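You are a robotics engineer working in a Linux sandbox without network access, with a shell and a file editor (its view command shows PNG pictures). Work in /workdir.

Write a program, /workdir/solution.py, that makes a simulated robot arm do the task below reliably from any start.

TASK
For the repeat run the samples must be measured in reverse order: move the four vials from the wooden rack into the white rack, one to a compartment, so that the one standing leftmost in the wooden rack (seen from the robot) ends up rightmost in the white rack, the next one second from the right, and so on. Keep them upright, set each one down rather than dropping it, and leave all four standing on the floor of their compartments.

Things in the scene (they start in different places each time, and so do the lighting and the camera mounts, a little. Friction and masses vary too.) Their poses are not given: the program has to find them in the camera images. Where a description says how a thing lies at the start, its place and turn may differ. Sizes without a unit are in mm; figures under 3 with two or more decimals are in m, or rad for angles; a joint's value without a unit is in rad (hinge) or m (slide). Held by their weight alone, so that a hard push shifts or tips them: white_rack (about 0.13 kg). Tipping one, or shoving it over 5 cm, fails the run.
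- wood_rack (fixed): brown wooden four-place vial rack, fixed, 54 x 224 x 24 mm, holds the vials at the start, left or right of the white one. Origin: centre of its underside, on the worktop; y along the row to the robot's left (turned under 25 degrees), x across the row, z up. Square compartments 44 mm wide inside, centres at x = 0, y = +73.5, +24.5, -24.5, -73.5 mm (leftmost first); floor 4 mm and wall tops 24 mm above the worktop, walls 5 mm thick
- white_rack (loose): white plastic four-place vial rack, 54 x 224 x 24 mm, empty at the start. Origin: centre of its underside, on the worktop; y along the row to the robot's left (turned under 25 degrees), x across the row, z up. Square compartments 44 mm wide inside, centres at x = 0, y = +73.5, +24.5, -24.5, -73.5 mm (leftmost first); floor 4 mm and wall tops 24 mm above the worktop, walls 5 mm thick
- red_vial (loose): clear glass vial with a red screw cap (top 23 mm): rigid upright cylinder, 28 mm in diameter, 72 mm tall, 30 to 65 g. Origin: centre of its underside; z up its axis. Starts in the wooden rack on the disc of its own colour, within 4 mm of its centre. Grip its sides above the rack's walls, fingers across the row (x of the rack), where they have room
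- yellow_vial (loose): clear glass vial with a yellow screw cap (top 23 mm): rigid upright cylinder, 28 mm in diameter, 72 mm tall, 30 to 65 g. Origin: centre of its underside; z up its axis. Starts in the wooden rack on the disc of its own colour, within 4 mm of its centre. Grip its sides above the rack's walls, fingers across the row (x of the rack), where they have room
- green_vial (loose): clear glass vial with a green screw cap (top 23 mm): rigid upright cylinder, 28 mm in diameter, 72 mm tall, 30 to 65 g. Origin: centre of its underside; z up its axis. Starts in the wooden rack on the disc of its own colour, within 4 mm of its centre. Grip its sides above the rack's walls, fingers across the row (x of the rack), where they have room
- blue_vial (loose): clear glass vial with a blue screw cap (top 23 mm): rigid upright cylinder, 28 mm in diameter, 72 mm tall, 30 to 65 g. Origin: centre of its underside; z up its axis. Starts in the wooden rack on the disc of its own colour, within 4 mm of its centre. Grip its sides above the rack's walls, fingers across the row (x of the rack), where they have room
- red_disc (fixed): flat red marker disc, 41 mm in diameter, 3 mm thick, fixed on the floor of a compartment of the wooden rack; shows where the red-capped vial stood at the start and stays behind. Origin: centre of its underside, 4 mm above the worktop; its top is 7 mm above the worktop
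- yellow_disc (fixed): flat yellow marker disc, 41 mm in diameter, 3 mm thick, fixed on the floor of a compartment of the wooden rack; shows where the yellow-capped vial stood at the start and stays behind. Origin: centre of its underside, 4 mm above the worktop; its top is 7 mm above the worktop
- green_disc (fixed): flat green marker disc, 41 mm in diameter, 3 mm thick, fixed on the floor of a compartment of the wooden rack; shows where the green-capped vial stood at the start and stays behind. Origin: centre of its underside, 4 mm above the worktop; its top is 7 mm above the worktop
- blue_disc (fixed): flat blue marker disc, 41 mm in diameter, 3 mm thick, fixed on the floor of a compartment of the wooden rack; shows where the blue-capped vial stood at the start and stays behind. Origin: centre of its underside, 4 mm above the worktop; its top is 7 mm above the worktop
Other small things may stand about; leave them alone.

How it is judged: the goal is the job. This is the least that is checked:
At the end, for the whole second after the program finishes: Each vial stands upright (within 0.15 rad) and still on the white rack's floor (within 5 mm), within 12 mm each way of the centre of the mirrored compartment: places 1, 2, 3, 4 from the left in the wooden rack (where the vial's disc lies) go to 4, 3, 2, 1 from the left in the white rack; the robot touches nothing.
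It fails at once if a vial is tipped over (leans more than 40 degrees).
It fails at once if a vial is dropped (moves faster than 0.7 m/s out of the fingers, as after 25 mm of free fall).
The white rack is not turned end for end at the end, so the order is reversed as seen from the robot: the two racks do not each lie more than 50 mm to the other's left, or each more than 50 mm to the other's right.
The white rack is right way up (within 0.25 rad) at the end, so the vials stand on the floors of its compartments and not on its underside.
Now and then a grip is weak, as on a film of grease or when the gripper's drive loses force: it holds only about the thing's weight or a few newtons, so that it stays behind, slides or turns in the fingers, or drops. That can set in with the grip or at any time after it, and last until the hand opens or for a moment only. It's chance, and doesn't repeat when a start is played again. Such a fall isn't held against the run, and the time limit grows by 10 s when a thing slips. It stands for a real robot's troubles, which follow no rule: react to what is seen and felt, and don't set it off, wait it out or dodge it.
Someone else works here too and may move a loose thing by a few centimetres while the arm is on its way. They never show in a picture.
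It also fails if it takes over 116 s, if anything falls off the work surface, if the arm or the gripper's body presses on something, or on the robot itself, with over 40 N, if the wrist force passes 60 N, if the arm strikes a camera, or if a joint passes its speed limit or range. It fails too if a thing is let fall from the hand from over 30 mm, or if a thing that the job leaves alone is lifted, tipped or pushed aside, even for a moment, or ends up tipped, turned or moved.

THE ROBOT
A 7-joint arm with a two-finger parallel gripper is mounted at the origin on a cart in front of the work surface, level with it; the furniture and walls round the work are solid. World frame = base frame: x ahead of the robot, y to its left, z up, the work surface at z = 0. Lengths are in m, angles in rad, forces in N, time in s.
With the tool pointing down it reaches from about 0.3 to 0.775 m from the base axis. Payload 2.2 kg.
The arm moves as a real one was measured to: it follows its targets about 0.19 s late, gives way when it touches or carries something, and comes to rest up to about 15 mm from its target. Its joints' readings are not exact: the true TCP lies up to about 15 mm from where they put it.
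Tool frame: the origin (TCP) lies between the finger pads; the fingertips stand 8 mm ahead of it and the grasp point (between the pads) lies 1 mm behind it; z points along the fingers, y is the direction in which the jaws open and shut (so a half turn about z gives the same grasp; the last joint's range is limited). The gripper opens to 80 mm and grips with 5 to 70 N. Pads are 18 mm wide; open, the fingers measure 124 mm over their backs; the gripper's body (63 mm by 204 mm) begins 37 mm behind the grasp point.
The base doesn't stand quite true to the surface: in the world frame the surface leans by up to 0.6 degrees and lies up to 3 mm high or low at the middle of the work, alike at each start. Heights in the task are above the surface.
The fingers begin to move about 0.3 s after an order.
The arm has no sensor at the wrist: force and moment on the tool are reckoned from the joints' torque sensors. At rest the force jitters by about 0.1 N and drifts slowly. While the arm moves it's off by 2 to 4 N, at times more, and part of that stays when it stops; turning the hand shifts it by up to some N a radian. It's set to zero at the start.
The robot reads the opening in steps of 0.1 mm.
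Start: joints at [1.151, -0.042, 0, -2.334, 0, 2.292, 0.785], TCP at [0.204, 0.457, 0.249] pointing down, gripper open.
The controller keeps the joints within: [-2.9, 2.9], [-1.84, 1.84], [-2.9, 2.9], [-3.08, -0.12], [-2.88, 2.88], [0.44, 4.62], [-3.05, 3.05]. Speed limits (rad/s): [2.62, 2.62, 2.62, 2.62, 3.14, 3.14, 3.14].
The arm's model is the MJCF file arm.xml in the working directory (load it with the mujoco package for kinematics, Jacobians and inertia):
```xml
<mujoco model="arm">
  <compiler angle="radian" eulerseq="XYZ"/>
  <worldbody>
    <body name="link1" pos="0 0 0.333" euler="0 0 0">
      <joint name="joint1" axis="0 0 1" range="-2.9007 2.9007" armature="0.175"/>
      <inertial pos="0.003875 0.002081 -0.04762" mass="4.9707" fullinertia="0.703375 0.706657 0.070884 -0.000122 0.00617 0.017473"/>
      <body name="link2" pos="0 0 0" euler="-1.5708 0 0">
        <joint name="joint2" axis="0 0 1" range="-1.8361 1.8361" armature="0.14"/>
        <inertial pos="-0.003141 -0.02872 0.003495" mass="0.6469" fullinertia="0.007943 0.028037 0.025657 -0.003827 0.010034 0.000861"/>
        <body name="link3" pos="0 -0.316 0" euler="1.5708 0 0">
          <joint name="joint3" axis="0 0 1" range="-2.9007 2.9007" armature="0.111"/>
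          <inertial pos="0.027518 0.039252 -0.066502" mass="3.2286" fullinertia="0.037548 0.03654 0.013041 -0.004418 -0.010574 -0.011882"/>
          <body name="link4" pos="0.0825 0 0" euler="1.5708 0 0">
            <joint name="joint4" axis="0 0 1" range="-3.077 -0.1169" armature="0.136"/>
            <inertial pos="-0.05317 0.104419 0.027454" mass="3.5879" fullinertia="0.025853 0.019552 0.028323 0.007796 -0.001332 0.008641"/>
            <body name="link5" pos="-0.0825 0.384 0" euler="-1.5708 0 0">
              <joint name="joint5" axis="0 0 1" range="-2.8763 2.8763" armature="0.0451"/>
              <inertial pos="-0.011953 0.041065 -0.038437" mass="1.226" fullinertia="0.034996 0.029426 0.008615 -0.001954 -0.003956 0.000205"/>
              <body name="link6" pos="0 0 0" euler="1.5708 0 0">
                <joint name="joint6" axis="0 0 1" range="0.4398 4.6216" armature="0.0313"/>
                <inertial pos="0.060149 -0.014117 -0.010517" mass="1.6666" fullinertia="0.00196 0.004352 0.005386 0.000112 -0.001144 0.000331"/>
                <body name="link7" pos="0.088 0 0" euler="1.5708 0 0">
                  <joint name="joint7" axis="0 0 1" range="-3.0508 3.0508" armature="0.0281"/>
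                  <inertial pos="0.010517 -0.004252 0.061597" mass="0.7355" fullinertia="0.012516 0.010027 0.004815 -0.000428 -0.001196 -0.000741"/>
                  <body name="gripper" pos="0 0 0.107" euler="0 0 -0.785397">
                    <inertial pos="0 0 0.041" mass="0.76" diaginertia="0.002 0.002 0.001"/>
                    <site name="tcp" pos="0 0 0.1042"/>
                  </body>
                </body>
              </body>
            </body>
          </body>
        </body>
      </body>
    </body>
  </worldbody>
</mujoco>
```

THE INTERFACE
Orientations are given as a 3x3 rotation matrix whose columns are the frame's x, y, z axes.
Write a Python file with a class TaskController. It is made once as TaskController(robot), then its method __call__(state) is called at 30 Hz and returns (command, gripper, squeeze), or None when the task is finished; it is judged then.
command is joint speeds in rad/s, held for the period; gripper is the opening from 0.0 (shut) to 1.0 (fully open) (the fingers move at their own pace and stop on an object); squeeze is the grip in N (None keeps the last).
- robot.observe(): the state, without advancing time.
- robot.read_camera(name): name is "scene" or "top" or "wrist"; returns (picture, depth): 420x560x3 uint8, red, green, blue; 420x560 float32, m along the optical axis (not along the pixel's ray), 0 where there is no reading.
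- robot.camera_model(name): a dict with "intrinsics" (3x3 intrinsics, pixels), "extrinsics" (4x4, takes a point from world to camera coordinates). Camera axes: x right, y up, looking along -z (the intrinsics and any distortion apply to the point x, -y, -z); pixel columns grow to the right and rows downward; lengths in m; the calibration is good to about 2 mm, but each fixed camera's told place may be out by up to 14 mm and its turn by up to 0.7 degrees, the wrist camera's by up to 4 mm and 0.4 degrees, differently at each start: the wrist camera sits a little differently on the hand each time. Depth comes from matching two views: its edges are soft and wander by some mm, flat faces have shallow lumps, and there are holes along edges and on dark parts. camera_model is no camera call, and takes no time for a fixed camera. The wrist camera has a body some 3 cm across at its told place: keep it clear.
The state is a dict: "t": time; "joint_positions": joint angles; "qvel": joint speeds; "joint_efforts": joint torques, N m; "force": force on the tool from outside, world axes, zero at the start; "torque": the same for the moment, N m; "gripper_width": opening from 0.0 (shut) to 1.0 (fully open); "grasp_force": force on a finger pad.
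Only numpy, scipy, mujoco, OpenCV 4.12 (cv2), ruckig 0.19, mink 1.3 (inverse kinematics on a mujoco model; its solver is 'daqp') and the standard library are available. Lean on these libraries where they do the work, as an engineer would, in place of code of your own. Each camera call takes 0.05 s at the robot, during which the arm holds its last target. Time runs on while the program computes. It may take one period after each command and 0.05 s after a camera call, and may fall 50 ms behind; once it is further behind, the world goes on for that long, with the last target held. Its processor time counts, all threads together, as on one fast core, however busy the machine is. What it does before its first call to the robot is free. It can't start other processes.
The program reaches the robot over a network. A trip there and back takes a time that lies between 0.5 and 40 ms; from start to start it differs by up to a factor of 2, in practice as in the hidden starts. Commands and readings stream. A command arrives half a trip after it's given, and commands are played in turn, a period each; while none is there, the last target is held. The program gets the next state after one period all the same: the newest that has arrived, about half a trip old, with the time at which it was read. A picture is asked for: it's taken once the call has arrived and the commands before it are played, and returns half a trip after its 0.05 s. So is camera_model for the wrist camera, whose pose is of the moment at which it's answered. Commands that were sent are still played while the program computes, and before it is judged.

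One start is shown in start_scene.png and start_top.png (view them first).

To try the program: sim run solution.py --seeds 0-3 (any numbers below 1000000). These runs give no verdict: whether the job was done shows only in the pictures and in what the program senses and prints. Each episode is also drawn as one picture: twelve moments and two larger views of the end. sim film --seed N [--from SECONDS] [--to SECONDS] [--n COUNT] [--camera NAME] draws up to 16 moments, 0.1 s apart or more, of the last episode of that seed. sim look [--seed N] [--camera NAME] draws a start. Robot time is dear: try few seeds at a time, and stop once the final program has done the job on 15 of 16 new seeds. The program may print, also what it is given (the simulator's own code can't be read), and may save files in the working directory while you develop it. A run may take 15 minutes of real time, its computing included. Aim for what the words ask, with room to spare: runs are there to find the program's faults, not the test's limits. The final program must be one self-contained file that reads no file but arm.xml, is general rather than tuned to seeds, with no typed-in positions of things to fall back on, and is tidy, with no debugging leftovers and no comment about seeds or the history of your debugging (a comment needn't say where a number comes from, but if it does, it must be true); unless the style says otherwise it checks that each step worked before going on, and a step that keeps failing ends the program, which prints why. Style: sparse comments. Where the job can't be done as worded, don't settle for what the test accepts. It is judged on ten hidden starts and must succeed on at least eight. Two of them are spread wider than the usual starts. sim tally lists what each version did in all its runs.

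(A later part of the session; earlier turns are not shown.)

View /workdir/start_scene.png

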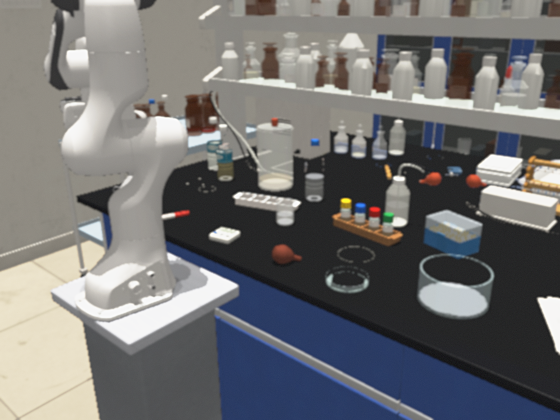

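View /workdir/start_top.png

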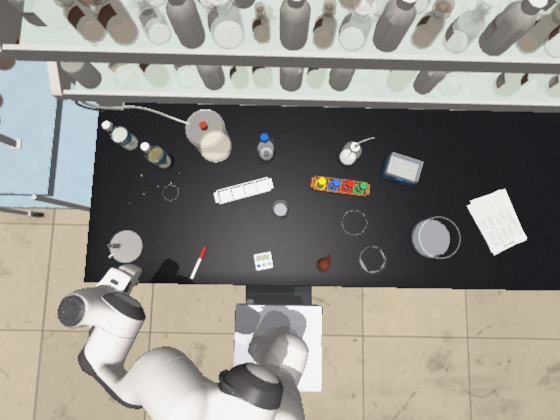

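```bash
cd /workdir; cat > lg.py <<'E'
import pickle,sys,numpy as np
np.set_printoptions(precision=1,suppress=True,linewidth=220)
L,P=pickle.load(open(sys.argv[1],'rb'));a,b,k=float(sys.argv[2]),float(sys.argv[3]),int(sys.argv[4])
for st,pose,tcp,w,trim,j in L[::k]:
    if a<=st['t']<=b: print('%.2f'%st['t'],pose[:3]*1e3,(tcp-pose[:3])*1e3,(st['joint_positions']-w)*1e3,'F',st['force'],'w %.1f g %.1f'%(st['gripper_width']*80,st['grasp_force']),trim*1e3)
E
python lg.py d/r_rgyb_17869.pkl 6 25 3
```

View /workdir/pics/film_10_0.png

```text
6.02 [535.3 171.7 180. ] [-2.1  7.6 -2.5] [ 2.1  4.9 11.5 -1.   0.   7.6 -1.3] F [-0.8  1.  -0.9] w 80.0 g 0.0 [0. 0. 0. 0. 0. 0. 0.]
6.12 [535.3 171.7 180. ] [-1.2  5.7 -2.7] [ 2.1  5.9  7.8 -0.1  0.   7.6 -1.2] F [-0.8  1.4 -1.8] w 80.0 g 0.0 [0. 0. 0. 0. 0. 0. 0.]
6.40 [535.5 172.5 179.4] [-1.   4.1 -2.1] [ 1.   3.9  6.2 -1.2  0.   6.8 -2.1] F [-0.2  1.  -1.4] w 80.0 g 0.0 [0. 0. 0. 0. 0. 0. 0.]
6.50 [537.3 177.7 175.3] [-2.8 -1.1  2. ] [ -6.7 -11.8   6.2 -11.9   0.    1.8  -9.1] F [-0.3  0.9 -1.2] w 80.0 g 0.0 [0. 0. 0. 0. 0. 0. 0.]
6.60 [541.5 189.6 165.9] [ -6.3 -12.7  11.6] [-24.  -47.2   6.2 -35.6   0.   -8.9 -24.4] F [-0.7  0.3 -1. ] w 80.0 g 0.0 [0. 0. 0. 0. 0. 0. 0.]
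6.70 [547.4 206.7 152.5] [ -9.9 -26.9  25.1] [-44.7 -93.3   6.1 -66.6   0.1 -20.7 -42.3] F [-0.3  0.8 -0.6] w 77.2 g 0.0 [0. 0. 0. 0. 0. 0. 0.]
6.80 [553.6 224.6 138.3] [-12.8 -36.3  35.7] [ -56.8 -130.4    6.2  -95.5    0.1  -24.4  -52.7] F [-2.5 -0.1 -0.2] w 68.5 g 0.0 [0. 0. 0. 0. 0. 0. 0.]
6.90 [558.6 238.9 127.1] [-14.  -36.   38.1] [ -53.8 -139.8    6.2 -108.2    0.   -18.4  -50.2] F [-1.  -0.7  2.9] w 58.7 g 0.0 [0. 0. 0. 0. 0. 0. 0.]
7.00 [561.3 246.7 121. ] [-12.7 -25.7  31.1] [ -37.6 -115.4    6.2  -94.4    0.    -8.   -36.3] F [-1.5  0.3 -1.3] w 49.1 g 0.0 [0. 0. 0. 0. 0. 0. 0.]
7.10 [562.  248.6 119.4] [ -9.5 -10.8  18.5] [-16.5 -69.9   6.2 -60.6   0.    1.  -18.4] F [-1.6  2.  -0.2] w 46.4 g 0.0 [0. 0. 0. 0. 0. 0. 0.]
7.20 [562.  248.7 119.4] [-6.1  0.9  6.9] [ -1.2 -28.    6.2 -27.2   0.    6.   -5.3] F [-0.1  3.  -1.7] w 46.1 g 0.0 [0. 0. 0. 0. 0. 0. 0.]
7.30 [562.  248.7 119.4] [-3.2  6.   0.1] [ 4.5 -2.8  6.2 -5.6  0.   7.  -0.2] F [-0.4 -0.5 -1.7] w 46.0 g 0.0 [0. 0. 0. 0. 0. 0. 0.]
7.40 [562.  248.7 119.4] [-0.7  6.9 -1.9] [4.7 7.2 5.7 5.  0.  7.  0.2] F [-0.6 -0.5 -1. ] w 46.0 g 0.0 [0. 0. 0. 0. 0. 0. 0.]
7.50 [562.  248.7 119.4] [ 0.8  7.  -1.2] [4.7 8.5 4.9 8.8 0.  7.  0.2] F [ 0.1 -0.  -0.5] w 46.0 g 0.0 [0. 0. 0. 0. 0. 0. 0.]
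7.67 [562.2 248.8 119.4] [ 1.7  7.3 -0.1] [ 4.6  7.8  4.7 10.2  0.   7.5  0.1] F [ 0.6  1.1 -1. ] w 46.0 g 0.0 [0. 0. 0. 0. 0. 0. 0.]
7.77 [564.2 250.1 119.3] [-0.2  6.  -0. ] [ 4.1  2.1  4.8  0.7  0.  11.4 -0.4] F [ 0.6  1.1 -1.2] w 46.0 g 0.0 [0. 0. 0. 0. 0. 0. 0.]
7.87 [565.  250.6 117. ] [-1.1  5.5  2.2] [ 3.9 -4.5  4.8 -3.3  0.   8.7 -0.6] F [ 0.6  1.2 -1. ] w 46.0 g 0.0 [0. 0. 0. 0. 0. 0. 0.]
7.97 [565.  250.6 108.3] [-1.2  5.5 10.4] [  3.9 -20.3   4.8  -3.8   0.   -7.5  -0.6] F [-0.   0.7 -1. ] w 46.0 g 0.0 [0. 0. 0. 0. 0. 0. 0.]
8.07 [565.  250.6  96.4] [-0.8  5.6 21.2] [  3.9 -40.4   4.8  -3.1   0.  -29.1  -0.6] F [ 0.2  1.  -0.1] w 46.0 g 0.0 [0. 0. 0. 0. 0. 0. 0.]
8.17 [565.  250.6  84.4] [-0.4  5.9 29.3] [  3.9 -56.1   4.8  -3.9   0.  -44.   -0.6] F [-0.5  0.6  0.4] w 46.0 g 0.0 [0. 0. 0. 0. 0. 0. 0.]
8.27 [565.  250.6  73.2] [-0.4  5.9 31.9] [  3.9 -62.7   4.8  -7.5   0.  -46.2  -0.6] F [-1.6  0.4  0.5] w 46.0 g 0.0 [0. 0. 0. 0. 0. 0. 0.]
8.37 [565.  250.6  67.3] [-0.9  5.6 25.6] [  3.9 -52.    4.8  -9.5   0.  -34.   -0.6] F [-0.5 -0.3 -0.5] w 46.0 g 0.0 [0. 0. 0. 0. 0. 0. 0.]
8.47 [565.  250.6  66.6] [-1.5  5.4 13.5] [  3.9 -28.3   4.8  -7.5   0.  -14.   -0.6] F [ 0.  0. -1.] w 46.0 g 0.0 [0. 0. 0. 0. 0. 0. 0.]
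8.57 [565.  250.6  66.6] [-1.8  5.3  3.6] [ 3.9 -7.6  4.8 -2.9  0.  -0.3 -0.6] F [-1.1  0.8 -0.7] w 46.0 g 0.0 [0. 0. 0. 0. 0. 0. 0.]
8.67 [565.  250.6  66.6] [-1.3  5.5 -1. ] [ 3.9  3.8  4.7  2.5  0.   4.  -0.6] F [-1.9  0.3 -1.2] w 46.0 g 0.0 [0. 0. 0. 0. 0. 0. 0.]
8.77 [565.  250.6  66.6] [-0.3  6.  -1.4] [ 3.9  6.7  4.8  6.4  0.   4.1 -0.6] F [-0.9  0.3 -1. ] w 46.0 g 0.0 [0. 0. 0. 0. 0. 0. 0.]
8.87 [565.  250.6  66.6] [ 0.9  6.5 -0.4] [ 3.9  6.7  4.7  9.1 -0.   4.1 -0.6] F [-1.   0.8 -0.2] w 46.0 g 0.0 [0. 0. 0. 0. 0. 0. 0.]
8.97 [565.  250.6  66.6] [1.5 6.8 0.2] [ 3.9  6.7  4.8 10.6  0.   4.1 -0.6] F [-1.6  0.1 -0.2] w 46.0 g 0.0 [-1.2 -2.  -1.4 -3.1 -0.  -1.2  0.2]
9.07 [565.  250.6  66.6] [1.6 6.8 0.2] [ 3.9  6.7  4.7 10.8  0.   4.1 -0.5] F [-2.  -0.2 -0.3] w 46.0 g 0.0 [-2.3 -4.  -2.8 -6.3 -0.  -2.4  0.3]
9.17 [565.  250.6  66.6] [1.9 6.2 0.2] [ 3.9  6.7  3.7 10.8  0.   4.1 -0.1] F [-1.6  0.4 -0.2] w 46.0 g 0.0 [-3.5 -6.1 -4.1 -9.6 -0.  -3.7  0.4]
9.27 [565.  250.6  66.6] [2.5 4.9 0.2] [ 3.9  6.7  1.6 10.8  0.   4.1  0.1] F [-1.7  0.5  1.1] w 46.0 g 0.0 [ -4.7  -8.1  -4.8 -12.8  -0.   -4.9   0.4]
9.37 [565.  250.6  66.6] [3.1 3.5 0.2] [ 3.9  6.7 -0.8 10.8  0.   4.1  0.2] F [-0.2  1.  -0.2] w 46.0 g 0.0 [ -5.9 -10.1  -4.8 -16.   -0.   -6.1   0.3]
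9.47 [565.  250.6  66.6] [3.6 2.3 0.2] [ 3.9  6.7 -2.6 10.8  0.   4.1  0.2] F [-0.9  0.1 -0.7] w 46.0 g 0.0 [ -7.  -12.1  -4.1 -19.3  -0.   -7.3   0.3]
9.57 [565.  250.6  66.6] [3.9 1.6 0.2] [ 3.5  6.7 -3.4 10.7  0.   4.1  0.4] F [-0.9  0.1 -0.8] w 46.0 g 0.0 [ -8.1 -14.1  -3.2 -22.5  -0.   -8.5   0.2]
9.67 [565.  250.6  66.6] [ 3.6  1.1 -0.2] [ 2.9  6.7 -3.4  9.8  0.   4.1  0.5] F [-1.4 -0.8 -0.2] w 46.0 g 0.0 [ -9.  -16.2  -2.1 -25.6  -0.   -9.8   0. ]
9.82 [564.7 250.5  66.1] [ 2.9  0.4 -0.7] [ 2.4  6.5 -3.4  8.4  0.   2.6  0.4] F [-0.5 -0.8 -0.1] w 46.0 g 0.0 [ -9.  -16.2  -2.1 -25.6  -0.   -9.8   0. ]
9.93 [564.5 250.4  65.9] [ 2.4  0.2 -1.1] [ 2.3  6.4 -3.4  7.4  0.   1.9  0.4] F [-0.3 -0.7  1.4] w 46.0 g 0.0 [ -9.  -16.2  -2.1 -25.6  -0.   -9.8   0. ]
10.03 [564.5 250.4  65.9] [ 0.4 -0.7 -2.7] [ 2.3  6.4 -3.4  2.9  0.   1.9  0.4] F [-2.  -0.2 -0.7] w 46.0 g 0.0 [ -9.  -16.2  -2.1 -25.6  -0.   -9.8   0. ]
10.12 [564.5 250.4  65.9] [-1.7 -1.6 -4.4] [ 2.3  6.4 -3.4 -1.7  0.   1.9  0.5] F [-0.2  1.8  0.3] w 46.0 g 0.0 [ -9.  -16.2  -2.1 -25.6  -0.   -9.8   0. ]
10.22 [564.5 250.4  65.9] [-2.5 -2.  -5.1] [ 2.3  6.4 -3.4 -3.7  0.   1.9  0.5] F [-0.2  0.4 -0.4] w 46.0 g 0.0 [ -9.  -16.2  -2.1 -25.6  -0.   -9.8   0. ]
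10.32 [564.5 250.4  65.9] [-2.6 -2.1 -5.2] [ 2.3  6.4 -3.4 -3.9  0.   1.9  0.5] F [-0.   0.4 -0. ] w 46.0 g 0.0 [ -9.7 -18.1  -1.1 -24.4  -0.  -10.3  -0.1]
10.43 [564.5 250.4  65.9] [-2.6 -2.1 -5.2] [ 2.3  6.4 -3.4 -3.9  0.   1.9  0.5] F [ 0.1  0.4 -0. ] w 46.0 g 0.0 [-10.4 -20.   -0.1 -23.3  -0.  -10.9  -0.3]
10.53 [564.5 250.4  65.9] [-2.6 -2.1 -5.2] [ 2.3  6.4 -3.4 -3.9  0.   1.9  0.5] F [-0.1  0.4 -0.2] w 46.0 g 0.0 [-11.1 -21.9   0.9 -22.1  -0.  -11.5  -0.4]
10.62 [564.5 250.4  65.9] [-2.6 -2.1 -5.2] [ 2.3  6.4 -3.4 -3.9 -0.   1.9  0.5] F [-0.1  0.5 -0. ] w 46.0 g 0.0 [-11.8 -23.9   1.9 -20.9  -0.  -12.   -0.6]
10.72 [564.5 250.4  65.9] [-2.5 -2.  -5. ] [ 2.3  6.  -3.4 -3.9  0.   1.9  0.5] F [-0.2  0.5  0.2] w 46.0 g 0.0 [-12.5 -25.7   3.  -19.8  -0.  -12.6  -0.7]
10.82 [564.5 250.4  65.9] [-2.1 -1.8 -4.1] [ 2.3  4.6 -3.4 -3.9  0.   1.9  0.5] F [-0.7  0.4  0.5] w 46.0 g 0.0 [-13.2 -27.3   4.  -18.6  -0.  -13.2  -0.9]
10.93 [564.5 250.4  65.9] [-1.5 -1.6 -2.6] [ 2.3  2.3 -3.4 -3.8  0.   1.9  0.5] F [-1.1  0.8 -0.6] w 46.0 g 0.0 [-13.9 -28.2   5.  -17.5  -0.  -13.7  -1. ]
11.03 [564.5 250.4  65.9] [-0.8 -1.2 -1. ] [ 2.3 -0.2 -3.4 -3.4  0.   1.9  0.5] F [-0.5  0.5 -1.3] w 46.0 g 0.0 [-14.6 -28.4   6.  -16.4  -0.  -14.3  -1.2]
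11.12 [564.5 250.4  65.9] [-0.1 -0.9  0.3] [ 2.3 -2.1 -3.4 -3.   0.   1.9  0.5] F [-1.4 -0.  -1.5] w 46.0 g 0.0 [-14.6 -28.4   6.  -16.4  -0.  -14.3  -1.2]
11.22 [564.5 250.4  65.9] [ 0.3 -0.8  1.1] [ 2.3 -3.1 -3.4 -2.6  0.   1.9  0.5] F [-1.6  0.  -1.8] w 46.0 g 0.0 [-14.6 -28.4   6.  -16.4  -0.  -14.3  -1.2]
11.32 [564.5 250.4  65.9] [ 0.4 -0.7  1.3] [ 2.3 -3.3 -3.4 -2.5  0.   1.9  0.5] F [-2.2 -0.1 -2. ] w 46.0 g 0.0 [-14.6 -28.4   6.  -16.4  -0.  -14.3  -1.2]
11.43 [564.5 250.4  65.9] [ 0.4 -0.7  1.3] [ 2.3 -3.3 -3.4 -2.5  0.   1.9  0.5] F [-2.2  0.1 -2. ] w 43.3 g 0.0 [-14.6 -28.4   6.  -16.4  -0.  -14.3  -1.2]
11.53 [564.5 250.4  65.9] [ 0.4 -0.7  1.3] [ 2.3 -3.3 -3.4 -2.5  0.   1.9  0.5] F [-2.2  0.1 -2. ] w 34.4 g 0.0 [-14.6 -28.4   6.  -16.4  -0.  -14.3  -1.2]
11.62 [564.5 250.4  65.9] [ 0.4 -0.7  1.3] [ 2.3 -3.3 -3.4 -2.5  0.   1.9  0.5] F [-2.3  0.3 -1.8] w 27.3 g 25.0 [-14.6 -28.4   6.  -16.4  -0.  -14.3  -1.2]
11.72 [564.5 250.4  65.9] [ 0.4 -0.7  1.3] [ 2.3 -3.3 -3.4 -2.5  0.   2.   0.5] F [-2.1  0.2 -2.1] w 27.3 g 25.0 [-14.6 -28.4   6.  -16.4  -0.  -14.3  -1.2]
11.82 [564.5 250.4  68.2] [ 0.4 -0.7 -1.1] [ 2.3  1.7 -3.4 -1.5  0.   5.9  0.5] F [-2.   0.2 -2.1] w 27.3 g 25.0 [-14.6 -28.4   6.  -16.4  -0.  -14.3  -1.2]
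11.93 [564.5 250.4  78. ] [  0.5  -0.6 -10.4] [ 2.3 21.5 -3.4  2.2  0.  22.6  0.5] F [-1.7  0.4 -2.9] w 27.3 g 25.0 [-14.6 -28.4   6.  -16.4  -0.  -14.3  -1.2]
12.03 [564.5 250.4  96.1] [  0.7  -0.5 -25.3] [ 2.3 52.2 -3.4  7.1  0.  47.9  0.5] F [-1.4 -1.  -3.1] w 27.3 g 25.0 [-14.6 -28.4   6.  -16.4  -0.  -14.3  -1.2]
12.12 [564.5 250.4 117.9] [  0.3  -0.8 -40.3] [ 2.3 81.1 -3.4  9.7  0.  68.6  0.5] F [-0.5  0.3 -2.6] w 27.3 g 25.0 [-14.6 -28.4   6.  -16.4  -0.  -14.3  -1.2]
12.22 [564.5 250.4 137.4] [  0.4  -0.7 -46.7] [ 2.3 92.  -3.4  8.8  0.  76.9  0.5] F [-0.8  0.9 -2.2] w 27.3 g 25.0 [-14.6 -28.4   6.  -16.4  -0.  -14.3  -1.2]
12.32 [564.5 250.4 149.4] [  0.9  -0.4 -38.9] [ 2.3 76.1 -3.4  6.7  0.  62.   0.5] F [-1.8  1.8 -1.4] w 27.3 g 25.0 [-14.6 -28.4   6.  -16.4  -0.  -14.3  -1.2]
12.43 [564.5 250.4 153.2] [  2.1   0.1 -19.5] [ 2.3 40.1 -3.4  5.9  0.  32.8  0.5] F [ 0.1  0.1 -1.6] w 27.3 g 25.0 [-14.6 -28.4   6.  -16.4  -0.  -14.3  -1.2]
12.53 [564.5 250.4 153.4] [3.3 0.7 1.4] [ 2.3  2.5 -3.4  5.9  0.   6.   0.5] F [-1.1  0.4 -0.2] w 27.3 g 25.0 [-14.6 -28.4   6.  -16.4  -0.  -14.3  -1.2]
12.62 [564.5 250.4 153.4] [ 4.   1.  14.6] [  2.3 -21.   -3.4   5.9   0.   -9.6   0.5] F [-1.4  0.6 -0.6] w 27.3 g 25.0 [-14.6 -28.4   6.  -16.4  -0.  -14.3  -1.2]
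12.72 [564.5 250.4 153.4] [ 4.3  1.1 18.7] [  2.3 -28.2  -3.4   5.9   0.  -14.    0.5] F [-0.7  0.7 -0.4] w 27.3 g 25.0 [-14.6 -28.4   6.  -16.4  -0.  -14.3  -1.2]
12.82 [564.5 250.4 153.4] [ 3.4  0.8 17.7] [  2.4 -28.2  -3.4   4.7   0.  -14.    0.6] F [ 0.2  0.9 -1.1] w 27.3 g 25.0 [-14.6 -28.4   6.  -16.4  -0.  -14.3  -1.2]
12.98 [564.6 248.1 153.4] [ 3.1  3.  17.3] [  5.9 -25.8  -3.4   6.6   0.  -15.5   8. ] F [-0.  -0.1 -0.8] w 27.3 g 25.0 [-14.6 -28.4   6.  -16.4  -0.  -14.3  -1.2]
13.08 [564.7 238.3 153.5] [ 2.6 12.  16.6] [ 19.7 -16.2  -3.4  20.6   0.1 -21.3  39.2] F [0.5 1.8 0.9] w 27.3 g 25.0 [-14.6 -28.4   6.  -16.4  -0.  -14.3  -1.2]
13.18 [564.9 219.6 153.6] [ 1.4 24.7 13.2] [ 39.9   1.2  -3.4  40.5   0.1 -31.6  92.8] F [-1.4  1.5 -0.5] w 27.3 g 25.0 [-14.6 -28.4   6.  -16.4  -0.  -14.3  -1.2]
13.28 [565.2 191.9 153.8] [ 2.4 40.9  9.8] [ 65.3  24.3  -3.4  69.1   0.3 -44.  154.5] F [-1.5 -0.1 -1.2] w 27.3 g 25.0 [-14.6 -28.4   6.  -16.4  -0.  -14.3  -1.2]
13.38 [565.5 158.1 154.1] [ 4.9 57.6  6.9] [ 92.3  44.9  -3.3  93.9   0.5 -50.8 212.9] F [-1.2  2.2 -1.8] w 27.3 g 25.0 [-14.6 -28.4   6.  -16.4  -0.  -14.3  -1.2]
13.48 [565.9 123.1 154.4] [ 7.2 67.7  4.7] [110.6  53.9  -3.4 101.6   0.7 -50.6 250. ] F [-1.8  2.3 -1.1] w 27.3 g 25.0 [-14.6 -28.4   6.  -16.4  -0.  -14.3  -1.2]
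13.58 [566.3  88.1 154.6] [ 8.6 70.1  3.7] [118.1  51.4  -3.9  94.1   0.9 -46.5 266.1] F [-0.2  0.5 -1.2] w 27.3 g 25.0 [-14.6 -28.4   6.  -16.4  -0.  -14.3  -1.2]
13.68 [566.7  53.1 154.9] [ 9.  67.9  3.6] [118.6  41.4  -4.7  77.9   1.2 -40.9 270.8] F [-2.   0.6 -0.8] w 27.3 g 25.0 [-14.6 -28.4   6.  -16.4  -0.  -14.3  -1.2]
13.78 [567.1  18.1 155.2] [ 8.1 65.1  4.2] [117.2  27.2  -5.4  57.4   1.4 -34.7 271.3] F [-2.1  1.2 -0.6] w 27.3 g 25.0 [-14.6 -28.4   6.  -16.4  -0.  -14.3  -1.2]
13.88 [567.5 -16.9 155.5] [ 6.2 63.5  4.9] [116.6  11.5  -5.8  35.    1.6 -28.2 271.1] F [-2.6  2.  -0.5] w 27.3 g 25.0 [-14.6 -28.4   6.  -16.4  -0.  -14.3  -1.2]
13.98 [567.9 -51.9 155.7] [ 4.  63.3  5.6] [117.1  -4.7  -6.   12.2   1.8 -21.5 270.9] F [-2.7  1.3 -0.9] w 27.3 g 25.0 [-14.6 -28.4   6.  -16.4  -0.  -14.3  -1.2]
14.08 [568.2 -86.9 156. ] [ 2.9 63.9  6.5] [117.6 -18.8  -6.1  -7.5   2.  -14.9 270.4] F [-3.1  0.6  0.6] w 27.3 g 25.0 [-14.6 -28.4   6.  -16.4  -0.  -14.3  -1.2]
14.18 [ 568.6 -121.9  156.3] [-0.  64.7  5.8] [117.  -33.8  -6.2 -33.    2.   -5.2 269. ] F [-3.2 -0.6 -0.3] w 27.3 g 25.0 [-14.6 -28.4   6.  -16.4  -0.  -14.3  -1.2]
14.28 [ 569.  -156.9  156.5] [-4.6 65.6  5. ] [114.8 -52.8  -6.2 -65.5   2.    7.4 266.1] F [-4.1 -0.3 -0.8] w 27.3 g 25.0 [-14.6 -28.4   6.  -16.4  -0.  -14.3  -1.2]
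14.38 [ 569.4 -189.7  156.8] [-8.2 64.4  5.2] [108.2 -70.7  -6.2 -94.8   2.   21.9 255.5] F [-5.  -0.9 -0.1] w 27.3 g 25.0 [-14.6 -28.4   6.  -16.4  -0.  -14.3  -1.2]
14.48 [ 569.7 -215.4  157. ] [-10.6  56.3   6.1] [  90.5  -80.    -6.3 -108.2    2.    28.5  222.1] F [-5.  -0.4 -0.1] w 27.3 g 25.0 [-14.6 -28.4   6.  -16.4  -0.  -14.3  -1.2]
14.58 [ 569.8 -232.   157.1] [-12.2  40.6   7.2] [  62.2  -77.7   -6.3 -102.     1.9   25.6  167.6] F [-4.5 -0.9 -2. ] w 27.3 g 25.0 [-14.6 -28.4   6.  -16.4  -0.  -14.3  -1.2]
14.68 [ 569.9 -239.7  157.2] [-13.3  20.5   7.9] [ 29.3 -64.9  -6.3 -80.4   1.9  16.9 103.3] F [-6.4 -1.  -1.8] w 27.3 g 25.0 [-14.6 -28.4   6.  -16.4  -0.  -14.3  -1.2]
14.78 [ 569.9 -241.   157.2] [-13.6   1.9   7.6] [  0.4 -47.4  -6.3 -53.3   1.9   7.1  45. ] F [-5.1 -1.8 -0.8] w 27.3 g 25.0 [-14.6 -28.4   6.  -16.4  -0.  -14.3  -1.2]
14.88 [ 569.9 -241.   157.2] [-13.   -8.7   6.7] [-15.2 -33.4  -6.3 -33.5   1.9   0.9  10.6] F [-4.7 -2.6 -1. ] w 27.3 g 25.0 [-14.6 -28.4   6.  -16.4  -0.  -14.3  -1.2]
14.98 [ 569.9 -241.   157.2] [-11.6 -11.1   5.6] [-18.1 -25.2  -6.1 -23.7   1.9  -1.5  -2. ] F [-6.  -1.  -1.4] w 27.3 g 25.0 [-14.6 -28.4   6.  -16.4  -0.  -14.3  -1.2]
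15.08 [ 569.9 -241.   157.2] [-9.9 -9.5  4.9] [-18.1 -21.7  -2.6 -20.2   1.9  -2.1  -4.2] F [-6.2 -1.1 -0.4] w 27.3 g 25.0 [-14.6 -28.4   6.  -16.4  -0.  -14.3  -1.2]
15.18 [ 569.9 -241.   157.2] [-9.  -7.7  4.7] [-18.1 -21.    0.5 -19.4   1.9  -2.4  -4.2] F [-6.7 -1.3 -0.3] w 27.3 g 25.0 [-14.6 -28.4   6.  -16.4  -0.  -14.3  -1.2]
15.46 [ 569.5 -241.7  157.2] [-8.1 -6.5  4.9] [-16.7 -20.8   1.6 -18.5   1.3  -2.5  -2.7] F [-6.5 -1.8 -0.3] w 27.3 g 25.0 [-14.6 -28.4   6.  -16.4  -0.  -14.3  -1.2]
15.56 [ 568.9 -242.5  156.3] [-7.6 -5.7  5.8] [-15.1 -22.    1.6 -18.    0.6  -3.6  -0.6] F [-6.5 -2.  -0.4] w 27.3 g 25.0 [-14.6 -28.4   6.  -16.4  -0.  -14.3  -1.2]
15.66 [ 568.9 -242.5  150.1] [-7.7 -5.7 11.9] [-15.1 -32.8   1.6 -16.5   0.6 -16.7  -0.6] F [-5.9 -1.6 -0.8] w 27.3 g 25.0 [-14.6 -28.4   6.  -16.4  -0.  -14.3  -1.2]
15.76 [ 568.9 -242.5  138.8] [-7.9 -5.6 22.8] [-15.1 -52.2   1.6 -14.5   0.6 -38.8  -0.6] F [-5.2 -1.2 -0.3] w 27.3 g 25.0 [-14.6 -28.4   6.  -16.4  -0.  -14.3  -1.2]
15.86 [ 568.9 -242.5  126.8] [-8.7 -5.2 31.4] [-15.1 -68.6   1.6 -13.5   0.6 -61.6  -0.6] F [-6.9 -0.6  0.7] w 27.3 g 25.0 [-14.6 -28.4   6.  -16.4  -0.  -14.3  -1.2]
15.96 [ 568.9 -242.5  114.8] [-10.   -4.7  34.1] [-15.1 -75.8   1.6 -15.1   0.6 -74.6  -0.7] F [-5.3 -0.3  0.6] w 27.3 g 25.0 [-14.6 -28.4   6.  -16.4  -0.  -14.3  -1.2]
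16.06 [ 568.9 -242.5  103.5] [-11.   -4.2  32. ] [-15.1 -74.8   1.6 -19.3   0.6 -73.3  -0.7] F [-5.9 -0.5 -0.9] w 27.3 g 25.0 [-14.6 -28.4   6.  -16.4  -0.  -14.3  -1.2]
16.16 [ 568.9 -242.5   97.2] [-11.1  -4.2  24.2] [-15.1 -61.1   1.6 -21.2   0.7 -58.7  -0.7] F [-5.8 -0.9 -1.5] w 27.3 g 25.0 [-14.6 -28.4   6.  -16.4  -0.  -14.3  -1.2]
16.26 [ 568.9 -242.5   96.4] [-10.7  -4.3  13.2] [-15.1 -39.7   1.6 -21.4   0.6 -34.5  -0.7] F [-6.7 -1.  -0.2] w 27.3 g 25.0 [-14.6 -28.4   6.  -16.4  -0.  -14.3  -1.2]
16.36 [ 568.9 -242.5   96.4] [-10.6  -4.4   5.4] [-15.1 -24.6   1.6 -21.3   0.6 -17.7  -0.7] F [-7.2 -1.3 -0.9] w 27.3 g 25.0 [-14.6 -28.4   6.  -16.4  -0.  -14.3  -1.2]
16.46 [ 568.9 -242.5   96.4] [-10.4  -4.4   2.5] [-15.1 -18.6   1.6 -20.3   0.6 -12.6  -0.7] F [-5.5 -0.8 -1.5] w 27.3 g 25.0 [-14.6 -28.4   6.  -16.4  -0.  -14.3  -1.2]
16.56 [ 568.9 -242.5   96.4] [-9.7 -4.8  3. ] [-15.1 -18.2   1.6 -18.5   0.7 -12.5  -0.7] F [-5.  -0.6 -1.2] w 27.3 g 25.0 [-14.6 -28.4   6.  -16.4  -0.  -14.3  -1.2]
16.66 [ 568.9 -242.5   96.4] [-8.8 -5.2  3.8] [-15.1 -18.2   1.6 -16.3   0.6 -12.5  -0.7] F [-5.9 -0.1 -1.3] w 27.3 g 25.0 [-13.1 -26.6   5.9 -14.8  -0.1 -13.   -1.1]
16.76 [ 568.9 -242.5   96.4] [-8.3 -5.4  4.2] [-15.1 -18.2   1.6 -15.3   0.6 -12.5  -0.7] F [-6.2  0.1 -1.7] w 27.3 g 25.0 [ -8.6 -21.1   5.4 -10.1  -0.3  -9.3  -0.9]
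16.86 [ 568.9 -242.5   96.4] [-8.1 -5.5  4.4] [-15.1 -18.2   1.6 -14.8   0.7 -12.5  -0.9] F [-6.  -0.1 -1.8] w 27.3 g 25.0 [ -4.  -15.7   4.9  -5.6  -0.5  -5.5  -0.6]
16.96 [ 568.9 -242.5   96.4] [-7.4 -5.2  4.6] [-15.1 -17.8   2.4 -14.    0.6 -11.3  -1.8] F [-6.2 -1.6 -1.9] w 27.3 g 25.0 [  0.5 -10.3   4.3  -1.4  -0.7  -2.   -0.2]
17.06 [ 568.9 -242.5   96.4] [-5.9 -4.3  4.3] [-14.7 -15.7   4.3 -12.    0.6  -8.5  -2.4] F [-5.5 -0.6 -0.3] w 27.3 g 25.0 [ 5.  -5.3  3.2  2.5 -0.9  0.9  0.5]
17.16 [ 568.9 -242.5   96.4] [-4.  -2.8  3.3] [-12.2 -11.8   5.2  -9.1   0.6  -5.2  -2.5] F [-6.1 -1.2 -0.6] w 27.3 g 25.0 [ 8.9 -1.3  1.7  5.5 -1.1  2.8  1.2]
17.26 [ 568.9 -242.5   96.4] [-2.  -1.   1.9] [-8.3 -6.9  5.2 -5.6  0.7 -2.1 -2.5] F [-6.1 -1.7 -1.5] w 27.3 g 25.0 [11.8  1.3  0.2  7.6 -1.3  3.7  2. ]
17.50 [ 569.1 -242.2   96.4] [ 1.1  1.6 -1.1] [-2.4  3.2  5.2  1.7  0.9  1.4 -3.2] F [-6.4 -3.6 -1.9] w 27.3 g 25.0 [12.5  1.8 -0.3  8.  -1.3  3.8  2.2]
17.60 [ 569.8 -241.    96.2] [ 0.8  0.5 -1.4] [-4.5  4.3  5.2  3.4  2.5 -0.2 -6.9] F [-7.  -3.3 -2.8] w 27.3 g 25.0 [12.5  1.8 -0.3  8.  -1.3  3.8  2.2]
17.70 [ 569.9 -240.9   93.3] [1.3 1.4 1.5] [-2.8 -1.   5.2  3.4  2.6 -5.4 -7.2] F [-7.3 -2.5 -2. ] w 27.3 g 25.0 [12.5  1.8 -0.3  8.  -1.3  3.8  2.2]
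17.80 [ 569.9 -240.9   89.3] [3.2 5.4 5.4] [  4.3  -8.7   5.2   2.5   2.6 -11.1  -7.3] F [-6.8 -0.4 -0.6] w 27.3 g 25.0 [12.5  1.8 -0.3  8.  -1.3  3.8  2.2]
17.90 [ 569.9 -240.9   85.3] [5.6 9.1 8.7] [ 11.3 -14.5   5.2   2.2   2.7 -13.4  -7. ] F [-5.6 -0.3 -2. ] w 27.3 g 25.0 [12.5  1.8 -0.3  8.  -1.3  3.8  2.2]
18.00 [ 569.9 -240.9   81.3] [ 7.8 10.3 11.2] [ 14.5 -17.6   5.2   3.7   2.7 -13.5  -6.8] F [-5.4 -0.8  0.4] w 27.3 g 25.0 [12.5  1.8 -0.3  8.  -1.3  3.8  2.2]
18.10 [ 569.9 -240.9   77.3] [ 9.2  9.9 12.7] [ 14.7 -18.7   5.2   6.2   2.7 -13.6  -6.8] F [-5.3 -1.1  0.4] w 27.3 g 25.0 [12.5  1.8 -0.3  8.  -1.3  3.8  2.2]
18.20 [ 569.9 -240.9   73.3] [10.2  9.5 14.2] [ 14.7 -20.    5.1   7.8   2.7 -13.9  -6.8] F [-7.  -1.2  3.2] w 27.3 g 25.0 [12.5  1.8 -0.3  8.  -1.3  3.8  2.2]
18.30 [ 569.9 -240.9   72.2] [11.1  9.1 15.2] [ 14.7 -20.6   5.1   9.7   2.8 -14.2  -6.9] F [-6.8 -1.5  4.1] w 27.3 g 25.0 [12.5  1.8 -0.3  8.  -1.3  3.8  2.2]
18.40 [ 569.9 -240.9   76.2] [11.5  9.  11.3] [ 14.7 -11.7   5.2  11.7   2.7  -5.7  -6.8] F [-7.5 -1.8  5.4] w 27.3 g 25.0 [12.5  1.8 -0.3  8.  -1.3  3.8  2.2]
18.50 [ 569.9 -240.9   83. ] [11.8  8.8  4.6] [14.7  2.5  5.1 14.6  2.7  6.3 -6.8] F [-5.6 -2.2  0.3] w 27.3 g 25.0 [12.5  1.8 -0.3  8.  -1.3  3.8  2.2]
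18.60 [ 569.9 -240.9   87.1] [11.8  8.8  0.6] [14.7 10.8  5.1 15.8  2.6 13.4 -6.7] F [-5.9 -2.1  0.6] w 27.3 g 25.0 [12.5  1.8 -0.3  8.  -1.3  3.8  2.2]
18.70 [ 569.9 -240.9   87.4] [11.6  8.9  0.1] [14.7 11.5  5.1 15.9  2.7 12.7 -6.7] F [-5.6 -1.8  1.4] w 27.3 g 25.0 [12.5  1.8 -0.3  8.  -1.3  3.8  2.2]
18.80 [ 569.9 -240.9   87.4] [11.4  9.   0.1] [14.7 11.3  5.1 15.9  2.6 11.8 -6.7] F [-5.8 -1.8  0.8] w 27.3 g 25.0 [12.5  1.8 -0.3  8.  -1.3  3.8  2.2]
18.90 [ 569.9 -240.9   87.4] [11.4  9.   0.1] [14.7 11.3  5.2 15.9  2.7 11.4 -6.7] F [-5.4 -2.1  0.7] w 27.3 g 25.0 [12.5  1.8 -0.3  8.  -1.3  3.8  2.2]
19.00 [ 569.9 -240.9   87.4] [11.4  9.   0.1] [14.7 11.3  5.1 15.9  2.7 11.4 -6.8] F [-5.4 -2.2  0.9] w 27.3 g 25.0 [12.5  1.8 -0.3  8.  -1.3  3.8  2.2]
19.10 [ 569.9 -240.9   88.4] [11.4  9.  -0.9] [14.7 13.3  5.1 16.1  2.6 13.2 -6.7] F [-5.3 -2.2  0.9] w 27.3 g 25.0 [12.5  1.8 -0.3  8.  -1.3  3.8  2.2]
19.20 [ 569.9 -240.9   95.3] [11.4  9.  -7.7] [14.7 27.1  5.1 17.8  2.6 25.3 -6.7] F [-5.4 -2.1  0.7] w 27.3 g 25.0 [12.5  1.8 -0.3  8.  -1.3  3.8  2.2]
19.30 [ 569.9 -240.9  110.4] [ 11.    9.2 -22.6] [14.7 56.1  5.2 20.   2.5 49.8 -6.6] F [-6.1 -1.7 -1.6] w 27.3 g 25.0 [12.5  1.8 -0.3  8.  -1.3  3.8  2.2]
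19.40 [ 569.9 -240.9  129.3] [ 10.1   9.5 -39.3] [14.7 86.8  5.1 20.3  2.4 75.1 -6.5] F [-6.5 -2.  -2.9] w 27.3 g 25.0 [12.5  1.8 -0.3  8.  -1.3  3.8  2.2]
19.50 [ 569.9 -240.9  146. ] [  9.8   9.6 -47.4] [ 14.6 100.4   5.1  18.3   2.3  86.8  -6.4] F [-5.4 -0.5 -2.7] w 27.3 g 25.0 [12.5  1.8 -0.3  8.  -1.3  3.8  2.2]
19.60 [ 569.9 -240.9  155.1] [ 10.6   9.3 -40.2] [14.6 86.6  5.1 17.4  2.3 74.5 -6.3] F [-6.  -0.3 -2.3] w 27.3 g 25.0 [12.5  1.8 -0.3  8.  -1.3  3.8  2.2]
19.70 [ 569.9 -240.9  157.1] [ 13.5   8.1 -20.5] [14.6 54.5  5.1 22.9  2.3 45.9 -6.3] F [-5.9 -1.9 -0.7] w 27.3 g 25.0 [12.5  1.8 -0.3  8.  -1.3  3.8  2.2]
19.80 [ 569.9 -240.9  157.1] [16.5  6.9 -0.5] [14.6 23.3  5.1 29.2  2.3 20.4 -6.3] F [-5.  -1.1  0.3] w 27.3 g 25.0 [12.5  1.8 -0.3  8.  -1.3  3.8  2.2]
19.90 [ 569.9 -240.9  157.1] [17.5  6.5 10.7] [14.6  4.3  5.1 30.1  2.3  7.7 -6.3] F [-5.3 -0.8  0.5] w 27.3 g 25.0 [12.5  1.8 -0.3  8.  -1.3  3.8  2.2]
20.00 [ 569.9 -240.9  157.1] [17.6  6.4 13.4] [14.6 -0.3  5.1 30.1  2.3  5.  -6.3] F [-5.7 -0.7  0.2] w 27.3 g 25.0 [12.5  1.8 -0.3  8.  -1.3  3.8  2.2]
20.10 [ 569.9 -240.9  156.8] [17.3  6.5 13.2] [14.6 -0.6  5.1 29.7  2.3  3.9 -6.1] F [-5.8 -0.1 -0.5] w 27.3 g 25.0 [12.5  1.8 -0.3  8.  -1.3  3.8  2.2]
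20.20 [ 569.9 -240.9  155.6] [17.2  6.6 14.3] [14.6 -2.6  5.1 29.8  2.3  1.4 -5.4] F [-5.7 -0.1 -0.4] w 27.3 g 25.0 [12.5  1.8 -0.3  8.  -1.3  3.8  2.2]
20.30 [ 569.9 -240.9  155.6] [16.7  6.8 13.2] [14.6 -1.4  5.1 29.1  2.3  1.3 -5.4] F [-5.8 -0.4  0.1] w 27.3 g 25.0 [12.5  1.8 -0.3  8.  -1.3  3.8  2.2]
20.40 [ 569.9 -240.9  155.6] [15.6  7.2  9.9] [14.6  3.3  5.1 28.2  2.3  1.3 -5.4] F [-5.5 -1.7 -0.2] w 27.3 g 25.0 [12.5  1.8 -0.3  8.  -1.3  3.8  2.2]
20.50 [ 569.9 -240.9  155.6] [14.9  7.5  6.9] [14.6  8.   5.1 28.2  2.3  1.3 -5.4] F [-4.3 -1.3 -1.5] w 27.3 g 25.0 [12.5  1.8 -0.3  8.  -1.3  3.8  2.2]
20.78 [ 569.8 -241.1  155.6] [14.6  7.9  5.3] [15.1 10.4  5.2 27.9  2.   1.6 -4.7] F [-4.3 -0.8 -1. ] w 27.3 g 25.0 [12.5  1.8 -0.3  8.  -1.3  3.8  2.2]
20.88 [ 569.4 -242.5  155.4] [15.   9.2  5.5] [17.5  9.4  5.1 26.6  0.8  2.9 -1.4] F [-4.6 -1.  -1. ] w 27.3 g 25.0 [12.5  1.8 -0.3  8.  -1.3  3.8  2.2]
20.98 [ 569.3 -242.5  151.4] [14.7  8.5  9.4] [17.4  2.7  3.9 27.5  0.7 -4.8 -1.2] F [-4.8 -0.4 -0.1] w 27.3 g 25.0 [12.5  1.8 -0.3  8.  -1.3  3.8  2.2]
21.08 [ 569.3 -242.5  141.2] [12.9  5.2 18.1] [ 13.8 -13.    1.7  29.5   0.7 -24.8  -1.2] F [-5.4 -1.4 -0.1] w 27.3 g 25.0 [12.5  1.8 -0.3  8.  -1.3  3.8  2.2]
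21.18 [ 569.3 -242.5  129.2] [10.4  2.4 25.8] [  9.  -28.4   1.   30.1   0.7 -47.2  -1.2] F [-6.3 -1.   1. ] w 27.3 g 25.0 [12.5  1.8 -0.3  8.  -1.3  3.8  2.2]
21.28 [ 569.3 -242.5  117.2] [ 7.5  2.  28.4] [  6.5 -38.2   1.   24.2   0.7 -58.4  -1.2] F [-5.9  0.8 -0. ] w 27.3 g 25.0 [12.5  1.8 -0.3  8.  -1.3  3.8  2.2]
21.38 [ 569.3 -242.5  105.5] [ 4.8  3.  26.2] [  6.3 -41.2   1.   14.4   0.8 -57.5  -1.3] F [-5.4 -1.1  0.3] w 27.3 g 25.0 [12.5  1.8 -0.3  8.  -1.3  3.8  2.2]
21.48 [ 569.3 -242.5   97.9] [ 3.2  3.6 19.4] [  6.3 -32.4   1.    8.2   0.8 -45.1  -1.3] F [-6.3 -0.2 -1.5] w 27.3 g 25.0 [12.5  1.8 -0.3  8.  -1.3  3.8  2.2]
21.58 [ 569.3 -242.5   96.3] [3.4 3.6 8.6] [  6.3 -12.1   1.    7.8   0.8 -22.2  -1.3] F [-5.3 -1.3 -1.4] w 27.3 g 25.0 [12.5  1.8 -0.3  8.  -1.3  3.8  2.2]
21.68 [ 569.3 -242.5   96.3] [ 3.5  3.5 -0. ] [ 6.3  4.4  1.   7.7  0.8 -3.2 -1.3] F [-5.6 -0.9 -1.9] w 27.3 g 25.0 [12.5  1.8 -0.3  8.  -1.3  3.8  2.2]
21.78 [ 569.3 -242.5   96.3] [ 3.5  3.5 -3.8] [ 6.3 11.6  1.   7.8  0.8  4.4 -1.3] F [-5.   0.4 -1.2] w 27.3 g 25.0 [12.5  1.8 -0.3  8.  -1.3  3.8  2.2]
21.88 [ 569.3 -242.5   96.3] [ 3.8  3.4 -3.8] [ 6.3 12.3  1.   8.7  0.8  5.  -1.3] F [-5.1 -0.1 -0. ] w 27.3 g 25.0 [12.5  1.8 -0.3  8.  -1.3  3.8  2.2]
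21.98 [ 569.3 -242.5   96.3] [ 4.7  3.  -3. ] [ 6.3 12.3  1.  10.8  0.8  5.  -1.3] F [-6.   0.  -0.3] w 27.3 g 25.0 [11.3 -0.7 -0.5  5.9 -1.5  2.8  2.5]
22.08 [ 569.3 -242.5   96.3] [ 5.2  2.8 -2.6] [ 6.3 12.3  1.  12.   0.8  5.  -1.3] F [-5.8 -0.  -0.2] w 27.3 g 25.0 [ 9.4 -4.4 -0.8  2.4 -1.7  1.3  2.9]
22.18 [ 569.3 -242.5   96.3] [ 5.3  2.7 -2.5] [ 6.2 12.3  1.  12.1  0.8  5.  -1.3] F [-5.9 -0.1 -0.7] w 27.3 g 25.0 [ 7.5 -8.1 -1.1 -1.2 -2.  -0.2  3.2]
22.28 [ 569.3 -242.5   96.3] [ 5.1  2.3 -2.5] [ 5.7 12.3  0.8 12.1  0.8  5.  -1.3] F [-6.2  0.3 -0.8] w 27.3 g 25.0 [  5.7 -11.8  -1.4  -4.9  -2.2  -1.7   3.6]
22.38 [ 569.3 -242.5   96.3] [ 4.6  1.2 -2.5] [ 4.2 12.3  0.4 12.1  0.8  5.  -1.3] F [-5.5  0.6 -0.5] w 27.3 g 25.0 [  4.3 -15.5  -1.5  -8.5  -2.4  -3.2   4. ]
22.48 [ 569.3 -242.5   96.3] [ 4.1 -0.2 -2.5] [ 2.2 12.3  0.  12.2  0.8  5.  -1.3] F [-5.8  0.  -0.7] w 27.3 g 25.0 [  3.4 -19.2  -1.6 -12.2  -2.7  -4.7   4.4]
22.58 [ 569.3 -242.5   96.3] [ 3.5 -1.4 -2.5] [ 0.3 12.3 -0.1 12.2  0.8  5.  -1.3] F [-5.5 -0.7 -0.9] w 27.3 g 25.0 [  3.1 -22.9  -1.5 -15.8  -2.9  -6.2   4.8]
22.68 [ 569.3 -242.5   96.3] [ 3.2 -2.1 -2.5] [-1.1 12.3 -0.1 12.1  0.8  5.  -1.3] F [-5.6 -1.  -1.6] w 27.3 g 25.0 [  3.3 -26.6  -1.5 -19.4  -3.1  -7.7   5.2]
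23.01 [ 569.3 -242.3   96.3] [ 3.4 -2.8 -1.8] [-2.  11.6 -0.1 13.   1.1  4.4 -1.9] F [-5.4 -1.  -0.8] w 27.3 g 25.0 [  3.5 -27.8  -1.5 -20.7  -3.2  -8.2   5.3]
23.11 [ 569.1 -241.4   95.9] [ 3.6 -3.7 -1.2] [-3.3 12.  -0.1 15.7  2.1  1.7 -4. ] F [-5.3 -1.5 -0.9] w 27.3 g 25.0 [  3.5 -27.8  -1.5 -20.7  -3.2  -8.2   5.3]
23.21 [ 569.1 -241.4   92.6] [ 2.9 -3.3  1.7] [-3.1  4.6 -0.1 12.6  2.1 -4.2 -4.1] F [-5.9 -0.7 -0.2] w 27.3 g 25.0 [  3.5 -27.8  -1.5 -20.7  -3.2  -8.2   5.3]
23.31 [ 569.1 -241.4   88.6] [ 0.5 -1.3  3.6] [ -1.7  -4.3  -0.1   5.    2.1 -11.3  -4.1] F [-5.3 -0.4 -1.1] w 27.3 g 25.0 [  3.5 -27.8  -1.5 -20.7  -3.2  -8.2   5.3]
23.41 [ 569.1 -241.4   84.6] [-1.5  0.7  5.4] [  0.  -12.4  -0.1  -1.8   2.1 -18.4  -4.1] F [-5.8 -0.7 -1.3] w 27.3 g 25.0 [  3.5 -27.8  -1.5 -20.7  -3.2  -8.2   5.3]
23.51 [ 569.1 -241.4   80.6] [-2.   1.4  8.8] [  0.8 -20.7  -0.1  -4.6   2.1 -25.4  -4.1] F [-5.9 -0.3 -0.5] w 27.3 g 25.0 [  3.5 -27.8  -1.5 -20.7  -3.2  -8.2   5.3]
23.61 [ 569.1 -241.4   76.6] [-1.7  1.4 12.8] [  0.9 -28.8  -0.1  -6.    2.2 -30.5  -4.1] F [-5.8 -1.5 -0.9] w 27.3 g 25.0 [  3.5 -27.8  -1.5 -20.7  -3.2  -8.2   5.3]
23.71 [ 569.1 -241.4   72.6] [-0.8  1.  16.6] [  0.9 -35.8  -0.1  -7.5   2.2 -31.1  -4.2] F [-6.4 -2.  -0.2] w 27.3 g 25.0 [  3.5 -27.8  -1.5 -20.7  -3.2  -8.2   5.3]
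23.81 [ 569.1 -241.4   68.6] [-0.2  0.7 19. ] [  0.9 -40.7  -0.1  -9.1   2.2 -30.9  -4.2] F [-5.8 -1.2 -0.4] w 27.3 g 25.0 [  3.5 -27.8  -1.5 -20.7  -3.2  -8.2   5.3]
23.91 [ 569.1 -241.4   65. ] [-0.2  0.7 19.4] [  0.9 -42.1  -0.1 -10.6   2.2 -29.7  -4.2] F [-6.  -0.5 -1.3] w 27.3 g 25.0 [  3.5 -27.8  -1.5 -20.7  -3.2  -8.2   5.3]
24.01 [ 569.1 -241.4   64.4] [-0.5  0.9 15.8] [  0.9 -35.5  -0.1 -10.9   2.2 -22.9  -4.2] F [-5.7 -1.1 -1.7] w 27.3 g 25.0 [  3.5 -27.8  -1.5 -20.7  -3.2  -8.2   5.3]
24.11 [ 569.1 -241.4   64.4] [-0.9  1.  11.7] [  0.9 -27.7  -0.1 -10.9   2.2 -15.7  -4.2] F [-5.3 -1.2 -1.4] w 27.3 g 25.0 [  3.5 -27.8  -1.5 -20.7  -3.2  -8.2   5.3]
24.21 [ 569.1 -241.4   64.4] [-1.3  1.2  9. ] [  0.9 -22.8  -0.1 -10.9   2.2 -11.6  -4.2] F [-4.8 -1.3 -0.9] w 27.3 g 25.0 [  3.5 -27.8  -1.5 -20.7  -3.2  -8.2   5.3]
24.31 [ 569.1 -241.4   64.4] [-1.5  1.3  8.1] [  0.9 -21.3  -0.1 -10.9   2.2 -10.5  -4.2] F [-4.6 -1.8 -0.7] w 27.3 g 25.0 [  3.5 -27.8  -1.5 -20.7  -3.2  -8.2   5.3]
24.41 [ 569.1 -241.4   65.4] [-1.4  1.2  7.2] [  0.9 -19.1  -0.1 -10.2   2.2  -8.8  -4.2] F [-4.6 -1.9 -0.2] w 27.3 g 25.0 [  3.5 -27.8  -1.5 -20.7  -3.2  -8.2   5.3]
24.51 [ 569.1 -241.4   72.2] [-1.1  1.1  0.6] [ 0.9 -4.6 -0.1 -6.7  2.2  2.8 -4.2] F [-5.4 -1.3 -0.5] w 27.3 g 25.0 [  3.5 -27.8  -1.5 -20.7  -3.2  -8.2   5.3]
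24.61 [ 569.1 -241.4   87.8] [  0.    0.6 -13.6] [ 0.9 26.6 -0.1  0.4  2.1 29.9 -4.1] F [-4.8 -0.3 -0.3] w 27.3 g 25.0 [  3.5 -27.8  -1.5 -20.7  -3.2  -8.2   5.3]
24.71 [ 569.1 -241.4  108.7] [ -0.3   0.8 -32.2] [ 0.9 63.3 -0.1  4.3  2.  59.6 -4. ] F [-6.7 -0.4 -1.5] w 27.3 g 25.0 [  3.5 -27.8  -1.5 -20.7  -3.2  -8.2   5.3]
24.81 [ 569.1 -241.4  129.1] [ -0.9   1.  -45.3] [ 0.9 87.4 -0.1  4.8  1.9 77.5 -3.9] F [-5.9 -0.4 -2.3] w 27.3 g 25.0 [  3.5 -27.8  -1.5 -20.7  -3.2  -8.2   5.3]
24.91 [ 569.1 -241.4  143.1] [ -0.7   0.9 -44. ] [ 0.9 83.4 -0.1  3.2  1.8 71.9 -3.8] F [-5.9 -0.5 -1.1] w 27.3 g 25.0 [  3.5 -27.8  -1.5 -20.7  -3.2  -8.2   5.3]
```

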